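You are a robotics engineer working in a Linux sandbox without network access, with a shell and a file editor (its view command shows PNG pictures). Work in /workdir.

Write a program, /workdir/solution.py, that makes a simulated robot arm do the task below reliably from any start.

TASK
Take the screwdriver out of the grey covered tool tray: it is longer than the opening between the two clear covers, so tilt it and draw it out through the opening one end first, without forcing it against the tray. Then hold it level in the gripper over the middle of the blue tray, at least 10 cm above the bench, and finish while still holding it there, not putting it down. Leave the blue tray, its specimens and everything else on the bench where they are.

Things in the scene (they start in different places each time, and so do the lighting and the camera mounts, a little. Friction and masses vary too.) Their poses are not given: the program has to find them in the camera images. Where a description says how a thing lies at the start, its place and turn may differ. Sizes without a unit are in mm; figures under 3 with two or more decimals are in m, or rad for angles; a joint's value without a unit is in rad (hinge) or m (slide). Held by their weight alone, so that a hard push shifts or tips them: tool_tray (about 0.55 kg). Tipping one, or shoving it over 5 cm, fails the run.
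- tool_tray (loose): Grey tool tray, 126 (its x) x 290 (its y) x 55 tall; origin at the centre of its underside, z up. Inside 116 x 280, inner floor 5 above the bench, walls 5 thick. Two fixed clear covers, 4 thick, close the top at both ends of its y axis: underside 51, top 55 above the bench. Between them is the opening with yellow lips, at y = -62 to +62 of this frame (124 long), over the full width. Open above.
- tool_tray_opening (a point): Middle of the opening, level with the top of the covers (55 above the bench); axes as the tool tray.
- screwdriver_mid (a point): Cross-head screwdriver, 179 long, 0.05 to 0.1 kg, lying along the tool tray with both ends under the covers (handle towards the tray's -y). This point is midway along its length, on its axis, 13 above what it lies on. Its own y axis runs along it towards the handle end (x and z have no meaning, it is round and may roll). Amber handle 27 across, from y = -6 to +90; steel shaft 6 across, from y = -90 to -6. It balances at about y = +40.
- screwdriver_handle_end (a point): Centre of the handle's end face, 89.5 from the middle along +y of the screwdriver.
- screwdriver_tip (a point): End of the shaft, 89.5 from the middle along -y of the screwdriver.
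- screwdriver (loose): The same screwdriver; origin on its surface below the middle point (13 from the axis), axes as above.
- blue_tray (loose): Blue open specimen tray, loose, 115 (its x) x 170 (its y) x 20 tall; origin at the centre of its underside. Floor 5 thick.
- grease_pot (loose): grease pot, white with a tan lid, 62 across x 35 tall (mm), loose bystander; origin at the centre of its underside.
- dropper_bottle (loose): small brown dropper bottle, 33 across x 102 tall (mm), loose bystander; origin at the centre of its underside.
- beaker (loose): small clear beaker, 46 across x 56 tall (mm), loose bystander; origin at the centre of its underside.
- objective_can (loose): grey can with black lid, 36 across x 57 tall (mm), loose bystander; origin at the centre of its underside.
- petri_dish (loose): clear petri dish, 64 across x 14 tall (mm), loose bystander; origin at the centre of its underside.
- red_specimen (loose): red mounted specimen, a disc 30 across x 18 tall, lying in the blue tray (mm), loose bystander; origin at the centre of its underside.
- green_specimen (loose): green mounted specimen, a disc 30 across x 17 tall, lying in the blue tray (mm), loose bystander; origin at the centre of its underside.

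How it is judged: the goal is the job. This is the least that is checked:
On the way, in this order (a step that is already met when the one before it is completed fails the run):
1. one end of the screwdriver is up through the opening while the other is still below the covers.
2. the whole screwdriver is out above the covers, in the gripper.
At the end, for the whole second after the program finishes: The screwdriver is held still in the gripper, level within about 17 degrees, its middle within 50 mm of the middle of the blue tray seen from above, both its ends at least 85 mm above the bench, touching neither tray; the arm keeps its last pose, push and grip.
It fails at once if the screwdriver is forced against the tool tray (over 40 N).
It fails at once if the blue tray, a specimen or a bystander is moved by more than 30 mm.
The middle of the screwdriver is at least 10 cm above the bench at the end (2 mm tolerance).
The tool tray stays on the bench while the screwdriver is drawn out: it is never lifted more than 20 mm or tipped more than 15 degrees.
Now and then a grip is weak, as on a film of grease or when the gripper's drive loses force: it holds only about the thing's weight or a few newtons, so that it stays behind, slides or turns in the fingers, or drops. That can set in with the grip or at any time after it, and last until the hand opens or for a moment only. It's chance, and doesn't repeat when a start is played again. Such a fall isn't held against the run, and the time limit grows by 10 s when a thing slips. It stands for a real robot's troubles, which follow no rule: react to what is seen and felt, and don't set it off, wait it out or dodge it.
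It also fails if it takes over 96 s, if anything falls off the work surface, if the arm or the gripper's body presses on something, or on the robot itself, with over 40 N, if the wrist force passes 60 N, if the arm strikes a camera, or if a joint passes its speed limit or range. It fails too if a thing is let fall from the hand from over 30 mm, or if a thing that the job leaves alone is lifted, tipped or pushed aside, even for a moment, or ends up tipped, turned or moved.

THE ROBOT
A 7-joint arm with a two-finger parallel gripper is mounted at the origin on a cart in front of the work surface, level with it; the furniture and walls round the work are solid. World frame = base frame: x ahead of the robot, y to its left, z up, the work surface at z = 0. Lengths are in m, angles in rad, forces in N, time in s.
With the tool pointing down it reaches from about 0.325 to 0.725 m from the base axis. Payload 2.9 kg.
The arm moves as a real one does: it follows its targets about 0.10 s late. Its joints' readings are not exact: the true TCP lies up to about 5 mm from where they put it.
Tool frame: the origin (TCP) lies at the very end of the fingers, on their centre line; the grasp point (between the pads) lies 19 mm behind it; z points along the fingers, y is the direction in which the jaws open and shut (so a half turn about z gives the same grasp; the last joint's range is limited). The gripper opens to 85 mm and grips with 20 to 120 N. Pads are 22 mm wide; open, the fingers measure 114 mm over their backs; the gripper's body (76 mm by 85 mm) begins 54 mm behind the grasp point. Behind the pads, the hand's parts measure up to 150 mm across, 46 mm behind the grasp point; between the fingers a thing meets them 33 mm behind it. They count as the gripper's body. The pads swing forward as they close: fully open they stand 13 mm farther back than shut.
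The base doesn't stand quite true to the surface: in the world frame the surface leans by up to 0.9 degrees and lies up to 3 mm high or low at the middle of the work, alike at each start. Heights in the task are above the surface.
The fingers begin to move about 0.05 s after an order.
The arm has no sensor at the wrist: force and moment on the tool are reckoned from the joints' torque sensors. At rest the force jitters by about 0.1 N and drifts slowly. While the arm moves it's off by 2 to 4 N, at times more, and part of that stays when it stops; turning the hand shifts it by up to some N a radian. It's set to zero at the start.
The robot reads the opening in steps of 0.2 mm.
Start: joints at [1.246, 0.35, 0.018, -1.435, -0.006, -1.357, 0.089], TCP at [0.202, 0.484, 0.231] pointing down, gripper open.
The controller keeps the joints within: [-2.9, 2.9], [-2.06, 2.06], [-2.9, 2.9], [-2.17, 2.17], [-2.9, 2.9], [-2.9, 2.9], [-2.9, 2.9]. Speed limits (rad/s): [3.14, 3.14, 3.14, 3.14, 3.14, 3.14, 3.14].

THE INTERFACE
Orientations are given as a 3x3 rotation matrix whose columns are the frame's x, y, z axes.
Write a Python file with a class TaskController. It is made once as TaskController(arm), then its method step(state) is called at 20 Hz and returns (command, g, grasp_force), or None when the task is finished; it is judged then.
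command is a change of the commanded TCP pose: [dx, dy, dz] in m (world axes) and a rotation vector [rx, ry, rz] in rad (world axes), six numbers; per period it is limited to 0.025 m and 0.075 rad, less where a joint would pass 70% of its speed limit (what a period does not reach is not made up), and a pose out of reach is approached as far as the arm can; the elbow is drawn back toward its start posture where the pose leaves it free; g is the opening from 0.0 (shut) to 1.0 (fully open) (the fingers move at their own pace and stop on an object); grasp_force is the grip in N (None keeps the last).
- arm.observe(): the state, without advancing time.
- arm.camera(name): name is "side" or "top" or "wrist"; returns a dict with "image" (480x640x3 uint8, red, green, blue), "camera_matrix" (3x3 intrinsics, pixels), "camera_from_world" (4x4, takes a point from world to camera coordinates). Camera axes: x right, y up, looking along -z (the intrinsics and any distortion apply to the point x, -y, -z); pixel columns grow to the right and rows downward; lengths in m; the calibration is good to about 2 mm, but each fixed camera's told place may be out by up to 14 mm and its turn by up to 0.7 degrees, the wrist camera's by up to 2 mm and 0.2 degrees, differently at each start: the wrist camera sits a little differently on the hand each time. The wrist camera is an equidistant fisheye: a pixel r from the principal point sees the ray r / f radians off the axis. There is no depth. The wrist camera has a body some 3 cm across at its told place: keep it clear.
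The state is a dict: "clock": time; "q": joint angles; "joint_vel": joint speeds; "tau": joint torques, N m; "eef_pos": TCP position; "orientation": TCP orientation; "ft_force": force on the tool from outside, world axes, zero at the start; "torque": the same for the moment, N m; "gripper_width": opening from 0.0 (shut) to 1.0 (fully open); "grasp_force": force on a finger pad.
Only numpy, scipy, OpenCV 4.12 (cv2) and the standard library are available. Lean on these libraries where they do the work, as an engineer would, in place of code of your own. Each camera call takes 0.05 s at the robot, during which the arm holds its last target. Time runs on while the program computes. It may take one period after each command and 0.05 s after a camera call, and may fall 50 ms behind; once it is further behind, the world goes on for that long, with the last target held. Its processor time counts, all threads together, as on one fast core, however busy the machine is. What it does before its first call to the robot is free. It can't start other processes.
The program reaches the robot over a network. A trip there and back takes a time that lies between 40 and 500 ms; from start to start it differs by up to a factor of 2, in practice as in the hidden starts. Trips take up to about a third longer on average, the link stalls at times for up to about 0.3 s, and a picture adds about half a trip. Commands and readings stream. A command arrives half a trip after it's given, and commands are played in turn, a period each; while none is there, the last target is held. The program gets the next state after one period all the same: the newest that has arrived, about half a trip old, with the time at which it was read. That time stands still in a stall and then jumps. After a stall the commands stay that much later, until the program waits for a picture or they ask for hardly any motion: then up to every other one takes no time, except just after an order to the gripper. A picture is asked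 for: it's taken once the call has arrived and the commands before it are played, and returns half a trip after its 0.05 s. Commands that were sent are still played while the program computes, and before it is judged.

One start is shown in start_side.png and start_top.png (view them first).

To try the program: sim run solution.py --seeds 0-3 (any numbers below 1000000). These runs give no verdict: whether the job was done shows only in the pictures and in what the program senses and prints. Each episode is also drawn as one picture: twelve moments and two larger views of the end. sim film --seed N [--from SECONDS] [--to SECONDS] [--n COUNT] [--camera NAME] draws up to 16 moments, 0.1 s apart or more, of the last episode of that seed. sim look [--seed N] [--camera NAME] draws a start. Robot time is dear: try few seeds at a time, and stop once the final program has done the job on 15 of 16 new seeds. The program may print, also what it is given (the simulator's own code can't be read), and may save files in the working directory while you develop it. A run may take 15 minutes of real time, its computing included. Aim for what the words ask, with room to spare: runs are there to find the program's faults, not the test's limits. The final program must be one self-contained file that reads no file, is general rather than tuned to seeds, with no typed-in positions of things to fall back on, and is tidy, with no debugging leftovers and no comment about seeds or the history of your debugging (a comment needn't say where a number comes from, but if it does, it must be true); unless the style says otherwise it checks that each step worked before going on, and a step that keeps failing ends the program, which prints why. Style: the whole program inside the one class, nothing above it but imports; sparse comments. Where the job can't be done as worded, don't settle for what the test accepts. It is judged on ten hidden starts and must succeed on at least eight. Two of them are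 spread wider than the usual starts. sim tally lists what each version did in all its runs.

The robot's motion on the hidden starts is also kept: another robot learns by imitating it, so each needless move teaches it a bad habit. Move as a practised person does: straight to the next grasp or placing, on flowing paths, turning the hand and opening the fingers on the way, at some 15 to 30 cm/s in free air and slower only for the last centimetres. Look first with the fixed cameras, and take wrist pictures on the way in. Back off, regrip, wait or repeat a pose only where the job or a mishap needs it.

View /workdir/start_side.png

View /workdir/start_top.png

```bash
cd /workdir; ls -la; sim --help; sim run --help; sim look --help; sim film --help; nproc; python3 -c "import matplotlib; print('mpl')"
```

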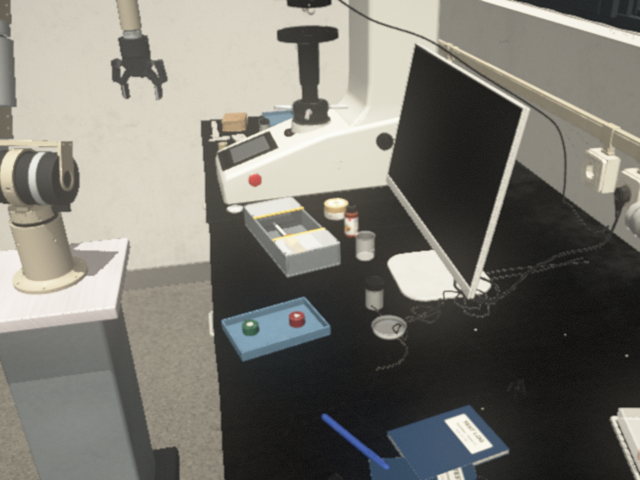

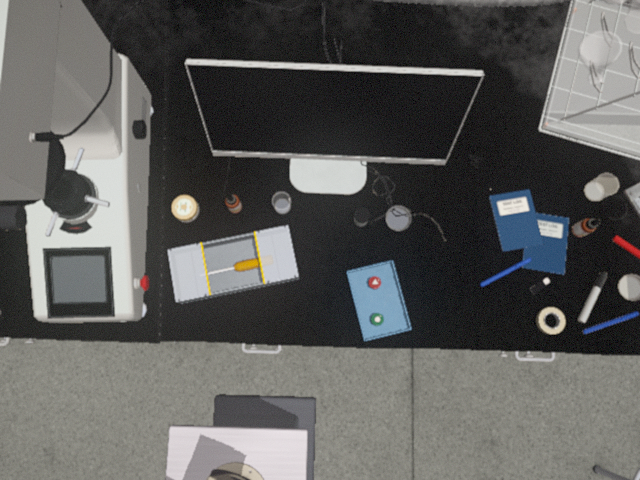

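```text
total 984
drwxr-xr-x  3 agent agent   4096 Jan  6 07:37 .
drwxr-xr-x 23 root  root    4096 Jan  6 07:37 ..
drwxr-xr-x  2 agent agent   4096 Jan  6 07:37 pics
-rw-r--r--  1 agent agent 435289 Jan  1  1970 start_side.png
-rw-r--r--  1 agent agent 554199 Jan  1  1970 start_top.png
usage: sim [-h] {run,look,film,tally} ...

positional arguments:
  {run,look,film,tally}

options:
  -h, --help            show this help message and exit
usage: sim run [-h] [--seeds SEEDS] [--film] program

positional arguments:
  program

options:
  -h, --help     show this help message and exit
  --seeds SEEDS
  --film
usage: sim look [-h] [--seed SEED] [--camera CAMERA]

options:
  -h, --help       show this help message and exit
  --seed SEED
  --camera CAMERA
usage: sim film [-h] [--seed SEED] [--from START] [--to STOP] [--n N]
                [--camera CAMERA]

options:
  -h, --help       show this help message and exit
  --seed SEED
  --from START
  --to STOP
  --n N
  --camera CAMERA
4
Traceback (most recent call last):
  File "<string>", line 1, in <module>
    import matplotlib; print('mpl')
    ^^^^^^^^^^^^^^^^^
ModuleNotFoundError: No module named 'matplotlib'
```

```bash
cd /workdir; for s in 0 1 2 3 4 5; do sim look --seed $s --camera top; done; sim look --seed 0 --camera wrist; ls pics
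cat > probe.py <<'E'
import numpy as np, pickle, time
class TaskController:
    def __init__(s, arm):
        s.arm=arm
        d={n:arm.camera(n) for n in ("top","side","wrist")}
        d['state']=arm.observe()
        print(d['state'])
        for n in ("top","side","wrist"): print(n,d[n]['camera_matrix'],d[n]['camera_from_world'],np.linalg.inv(d[n]['camera_from_world'])[:3,3], d[n].keys())
        pickle.dump(d,open('/workdir/data/p_%d.pkl'%int(time.time()*1000),'wb'))
    def step(s,st): return None
E
mkdir -p data; sim run probe.py --seeds 0; ls data
```

```text
picture: /workdir/pics/look_1.png
picture: /workdir/pics/look_2.png
picture: /workdir/pics/look_3.png
picture: /workdir/pics/look_4.png
picture: /workdir/pics/look_5.png
picture: /workdir/pics/look_6.png
picture: /workdir/pics/look_7.png
look_1.png
look_2.png
look_3.png
look_4.png
look_5.png
look_6.png
look_7.png
seed 0: ran (3.67 s)
  peaks (forces smoothed over 0.04 s; joint_speed as a share of its limit): {'wrist_N': 0.02, 'joint_speed': 0.0}
  printed:
    {'clock': 2.125, 'q': array([ 1.24181461,  0.35473307,  0.02226888, -1.43460696, -0.00621947,
           -1.35546843,  0.09062165]), 'joint_vel': array([ 2.63816003e-04,  2.19699634e-04,  3.99695406e-05, -1.42744714e-04,
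           -5.01339073e-04,  1.25912433e-04,  8.23831883e-05]), 'tau': array([ 2.97689700e-01, -2.39078835e+01, -9.23673117e-01,  1.73946699e+01,
           -1.97029269e+00, -1.50786133e-02,  2.32531880e-03]), 'eef_pos': array([0.20269798, 0.48521792, 0.2284808 ]), 'orientation': array([[ 0.38696731,  0.92208996, -0.00252979],
           [ 0.92208765, -0.38697314, -0.00248059],
           [-0.00326629, -0.00137278, -0.99999372]]), 'ft_force': array([ 0.25425439, -0.40119733, -0.27895883]), 'torque': array([-0.06627771, -0.06162046,  0.00885407]), 'grasp_force': 0.0, 'gripper_width': 0.9996955503512879}
    top [[567.28221832   0.         315.62788841]
     [  0.         567.28221832 236.26134276]
     [  0.           0.           1.        ]] [[-0.00309258 -0.99996695 -0.00751869 -0.14480763]
     [ 0.98162422 -0.00447025  0.19077185 -0.60365666]
     [-0.19079916 -0.00679055  0.98160561 -1.26754425]
     [ 0.          0.          0.          1.        ]] [ 0.3502698  -0.15610866  1.35830048] dict_keys(['image', 'camera_matrix', 'camera_from_world'])
    side [[644.68141181   0.         333.2354324 ]
     [  0.         644.68141181 252.72628863]
     [  0.           0.           1.        ]] [[ 0.97914841 -0.20167417 -0.02441135 -0.59715883]
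     [ 0.11176516  0.43445033  0.89373456 -0.04787581]
     [-0.16963766 -0.87782711  0.4479315  -1.38941508]
     [ 0.          0.          0.          1.        ]] [ 0.35436084 -1.31929808  0.65057359] dict_keys(['image', 'camera_matrix', 'camera_from_world'])
    wrist [[371.64829954   0.         317.88846341]
     [  0.         371.64829954 242.12637241]
     [  0.           0.           1.        ]] [[ 0.92217784 -0.3867647  -0.00104587  0.01213933]
     [ 0.37062464  0.88446109 -0.28348891 -0.46904149]
     [ 0.11056853  0.26103957  0.95897494 -0.52528855]
     [ 0.          0.          0.          1.        ]] [0.2207241  0.55666511 0.3707832 ] dict_keys(['image', 'camera_matrix', 'camera_from_world'])
1 run
p_1799221107428.pkl
```

```bash
cd /workdir; python3 -c "
import cv2,numpy as np
im=[cv2.imread(f'pics/look_{i}.png') for i in range(1,7)]
print(im[0].shape)
cv2.imwrite('m.png',np.vstack([np.hstack(im[:3]),np.hstack(im[3:])]))"
```

View /workdir/m.png

View /workdir/pics/look_7.png

```text
(480, 640, 3)
```

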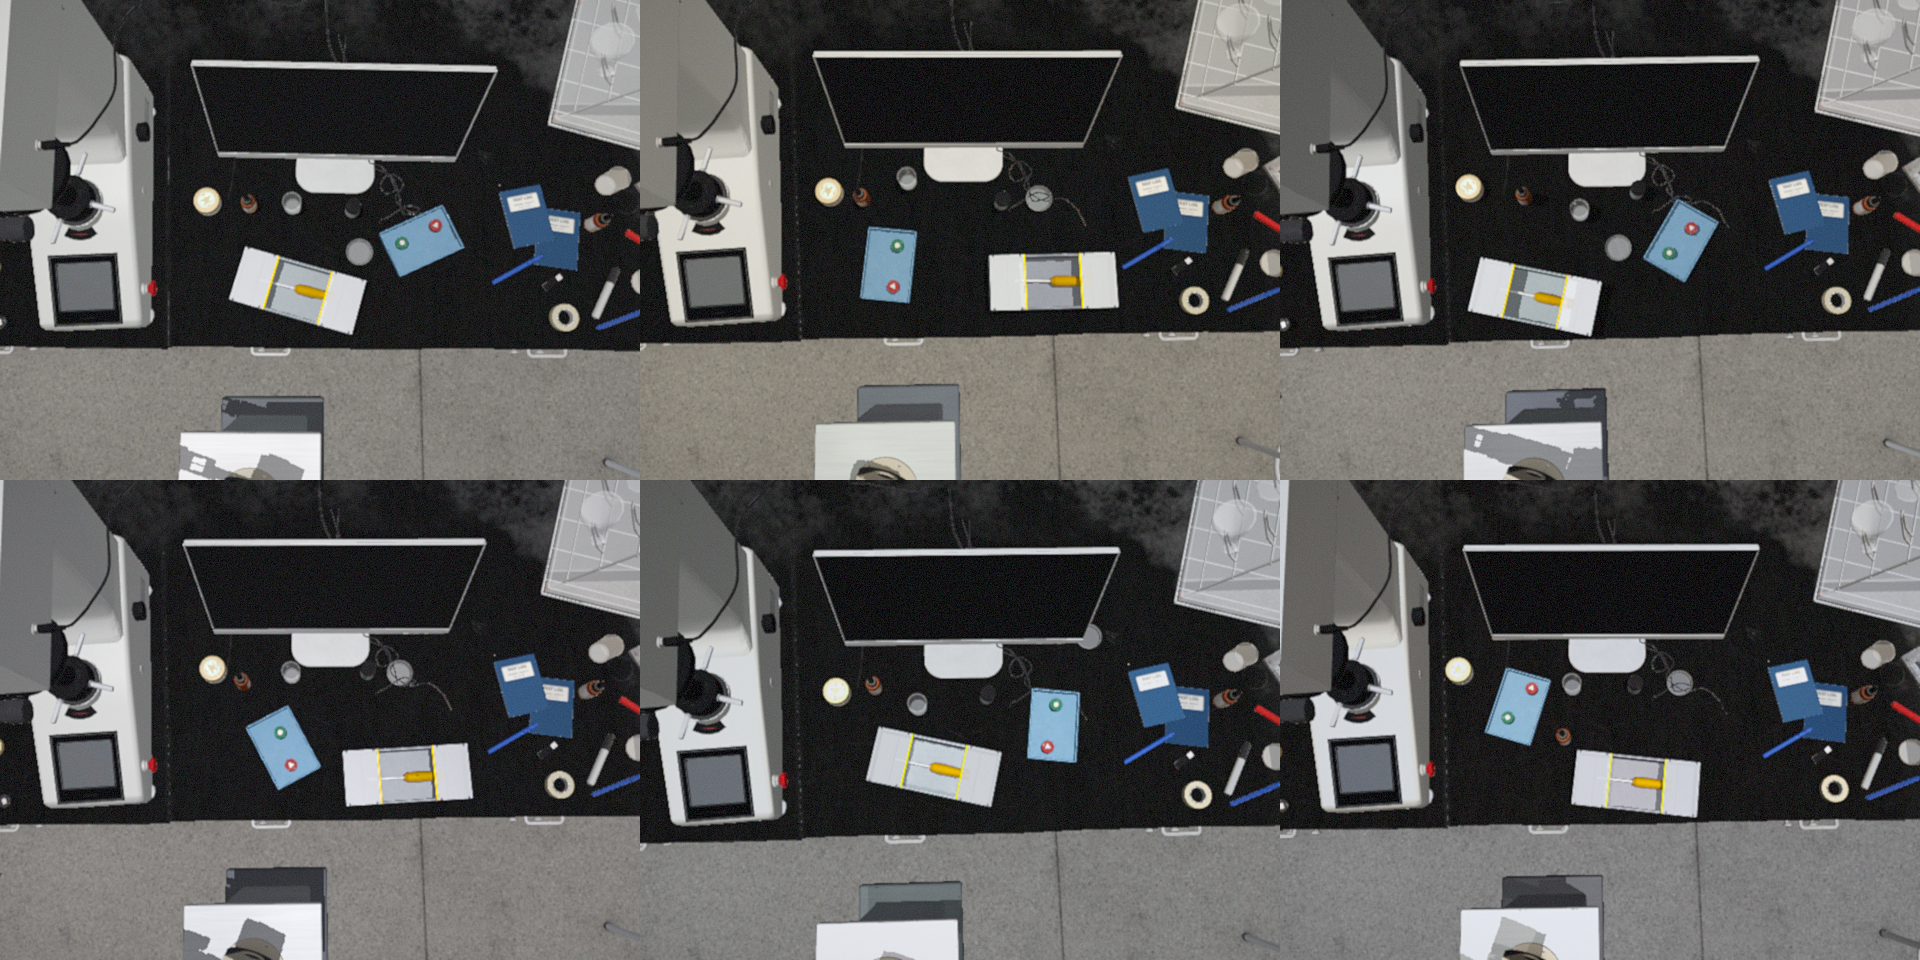

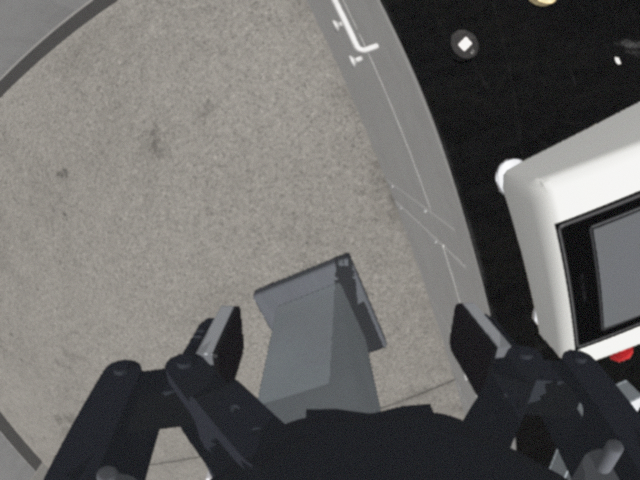

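```bash
cd /workdir; python3 -c "
import cv2,numpy as np,pickle,glob
d=pickle.load(open(glob.glob('data/p_*')[0],'rb'))
im=d['top']['image']
cv2.imwrite('m.png',cv2.resize(im[180:350,210:490,::-1],None,fx=5,fy=5,interpolation=cv2.INTER_CUBIC))
h=cv2.cvtColor(im,cv2.COLOR_RGB2HSV)
print(h[290,300:320]);print(h[280,265:280]);print(h[250,420],h[210,520],h[270,515],h[200,207], h[280,245])
"
```

View /workdir/m.png

```text
[[ 24 255 207]
 [ 24 255 211]
 [ 24 255 212]
 [ 24 255 210]
 [ 24 255 212]
 [ 24 255 212]
 [ 24 255 212]
 [ 24 255 212]
 [ 24 255 209]
 [ 23 255 206]
 [ 24 255 207]
 [ 23 255 204]
 [ 24 255 201]
 [ 24 255 200]
 [ 23 255 199]
 [ 23 255 196]
 [ 23 255 192]
 [ 23 255 186]
 [ 23 255 179]
 [ 22 255 175]]
[[110   7 227]
 [110   7 226]
 [113   9 227]
 [117  10 228]
 [150   1 220]
 [ 25  77 239]
 [ 27 210 243]
 [ 27 207 197]
 [ 20  55 130]
 [115  29 113]
 [105  33 109]
 [115  14 107]
 [ 99  29 114]
 [103  23 156]
 [ 95  15 185]]
[103  85 190] [108  27 161] [111 169 183] [ 21  60 229] [128   5 222]
```

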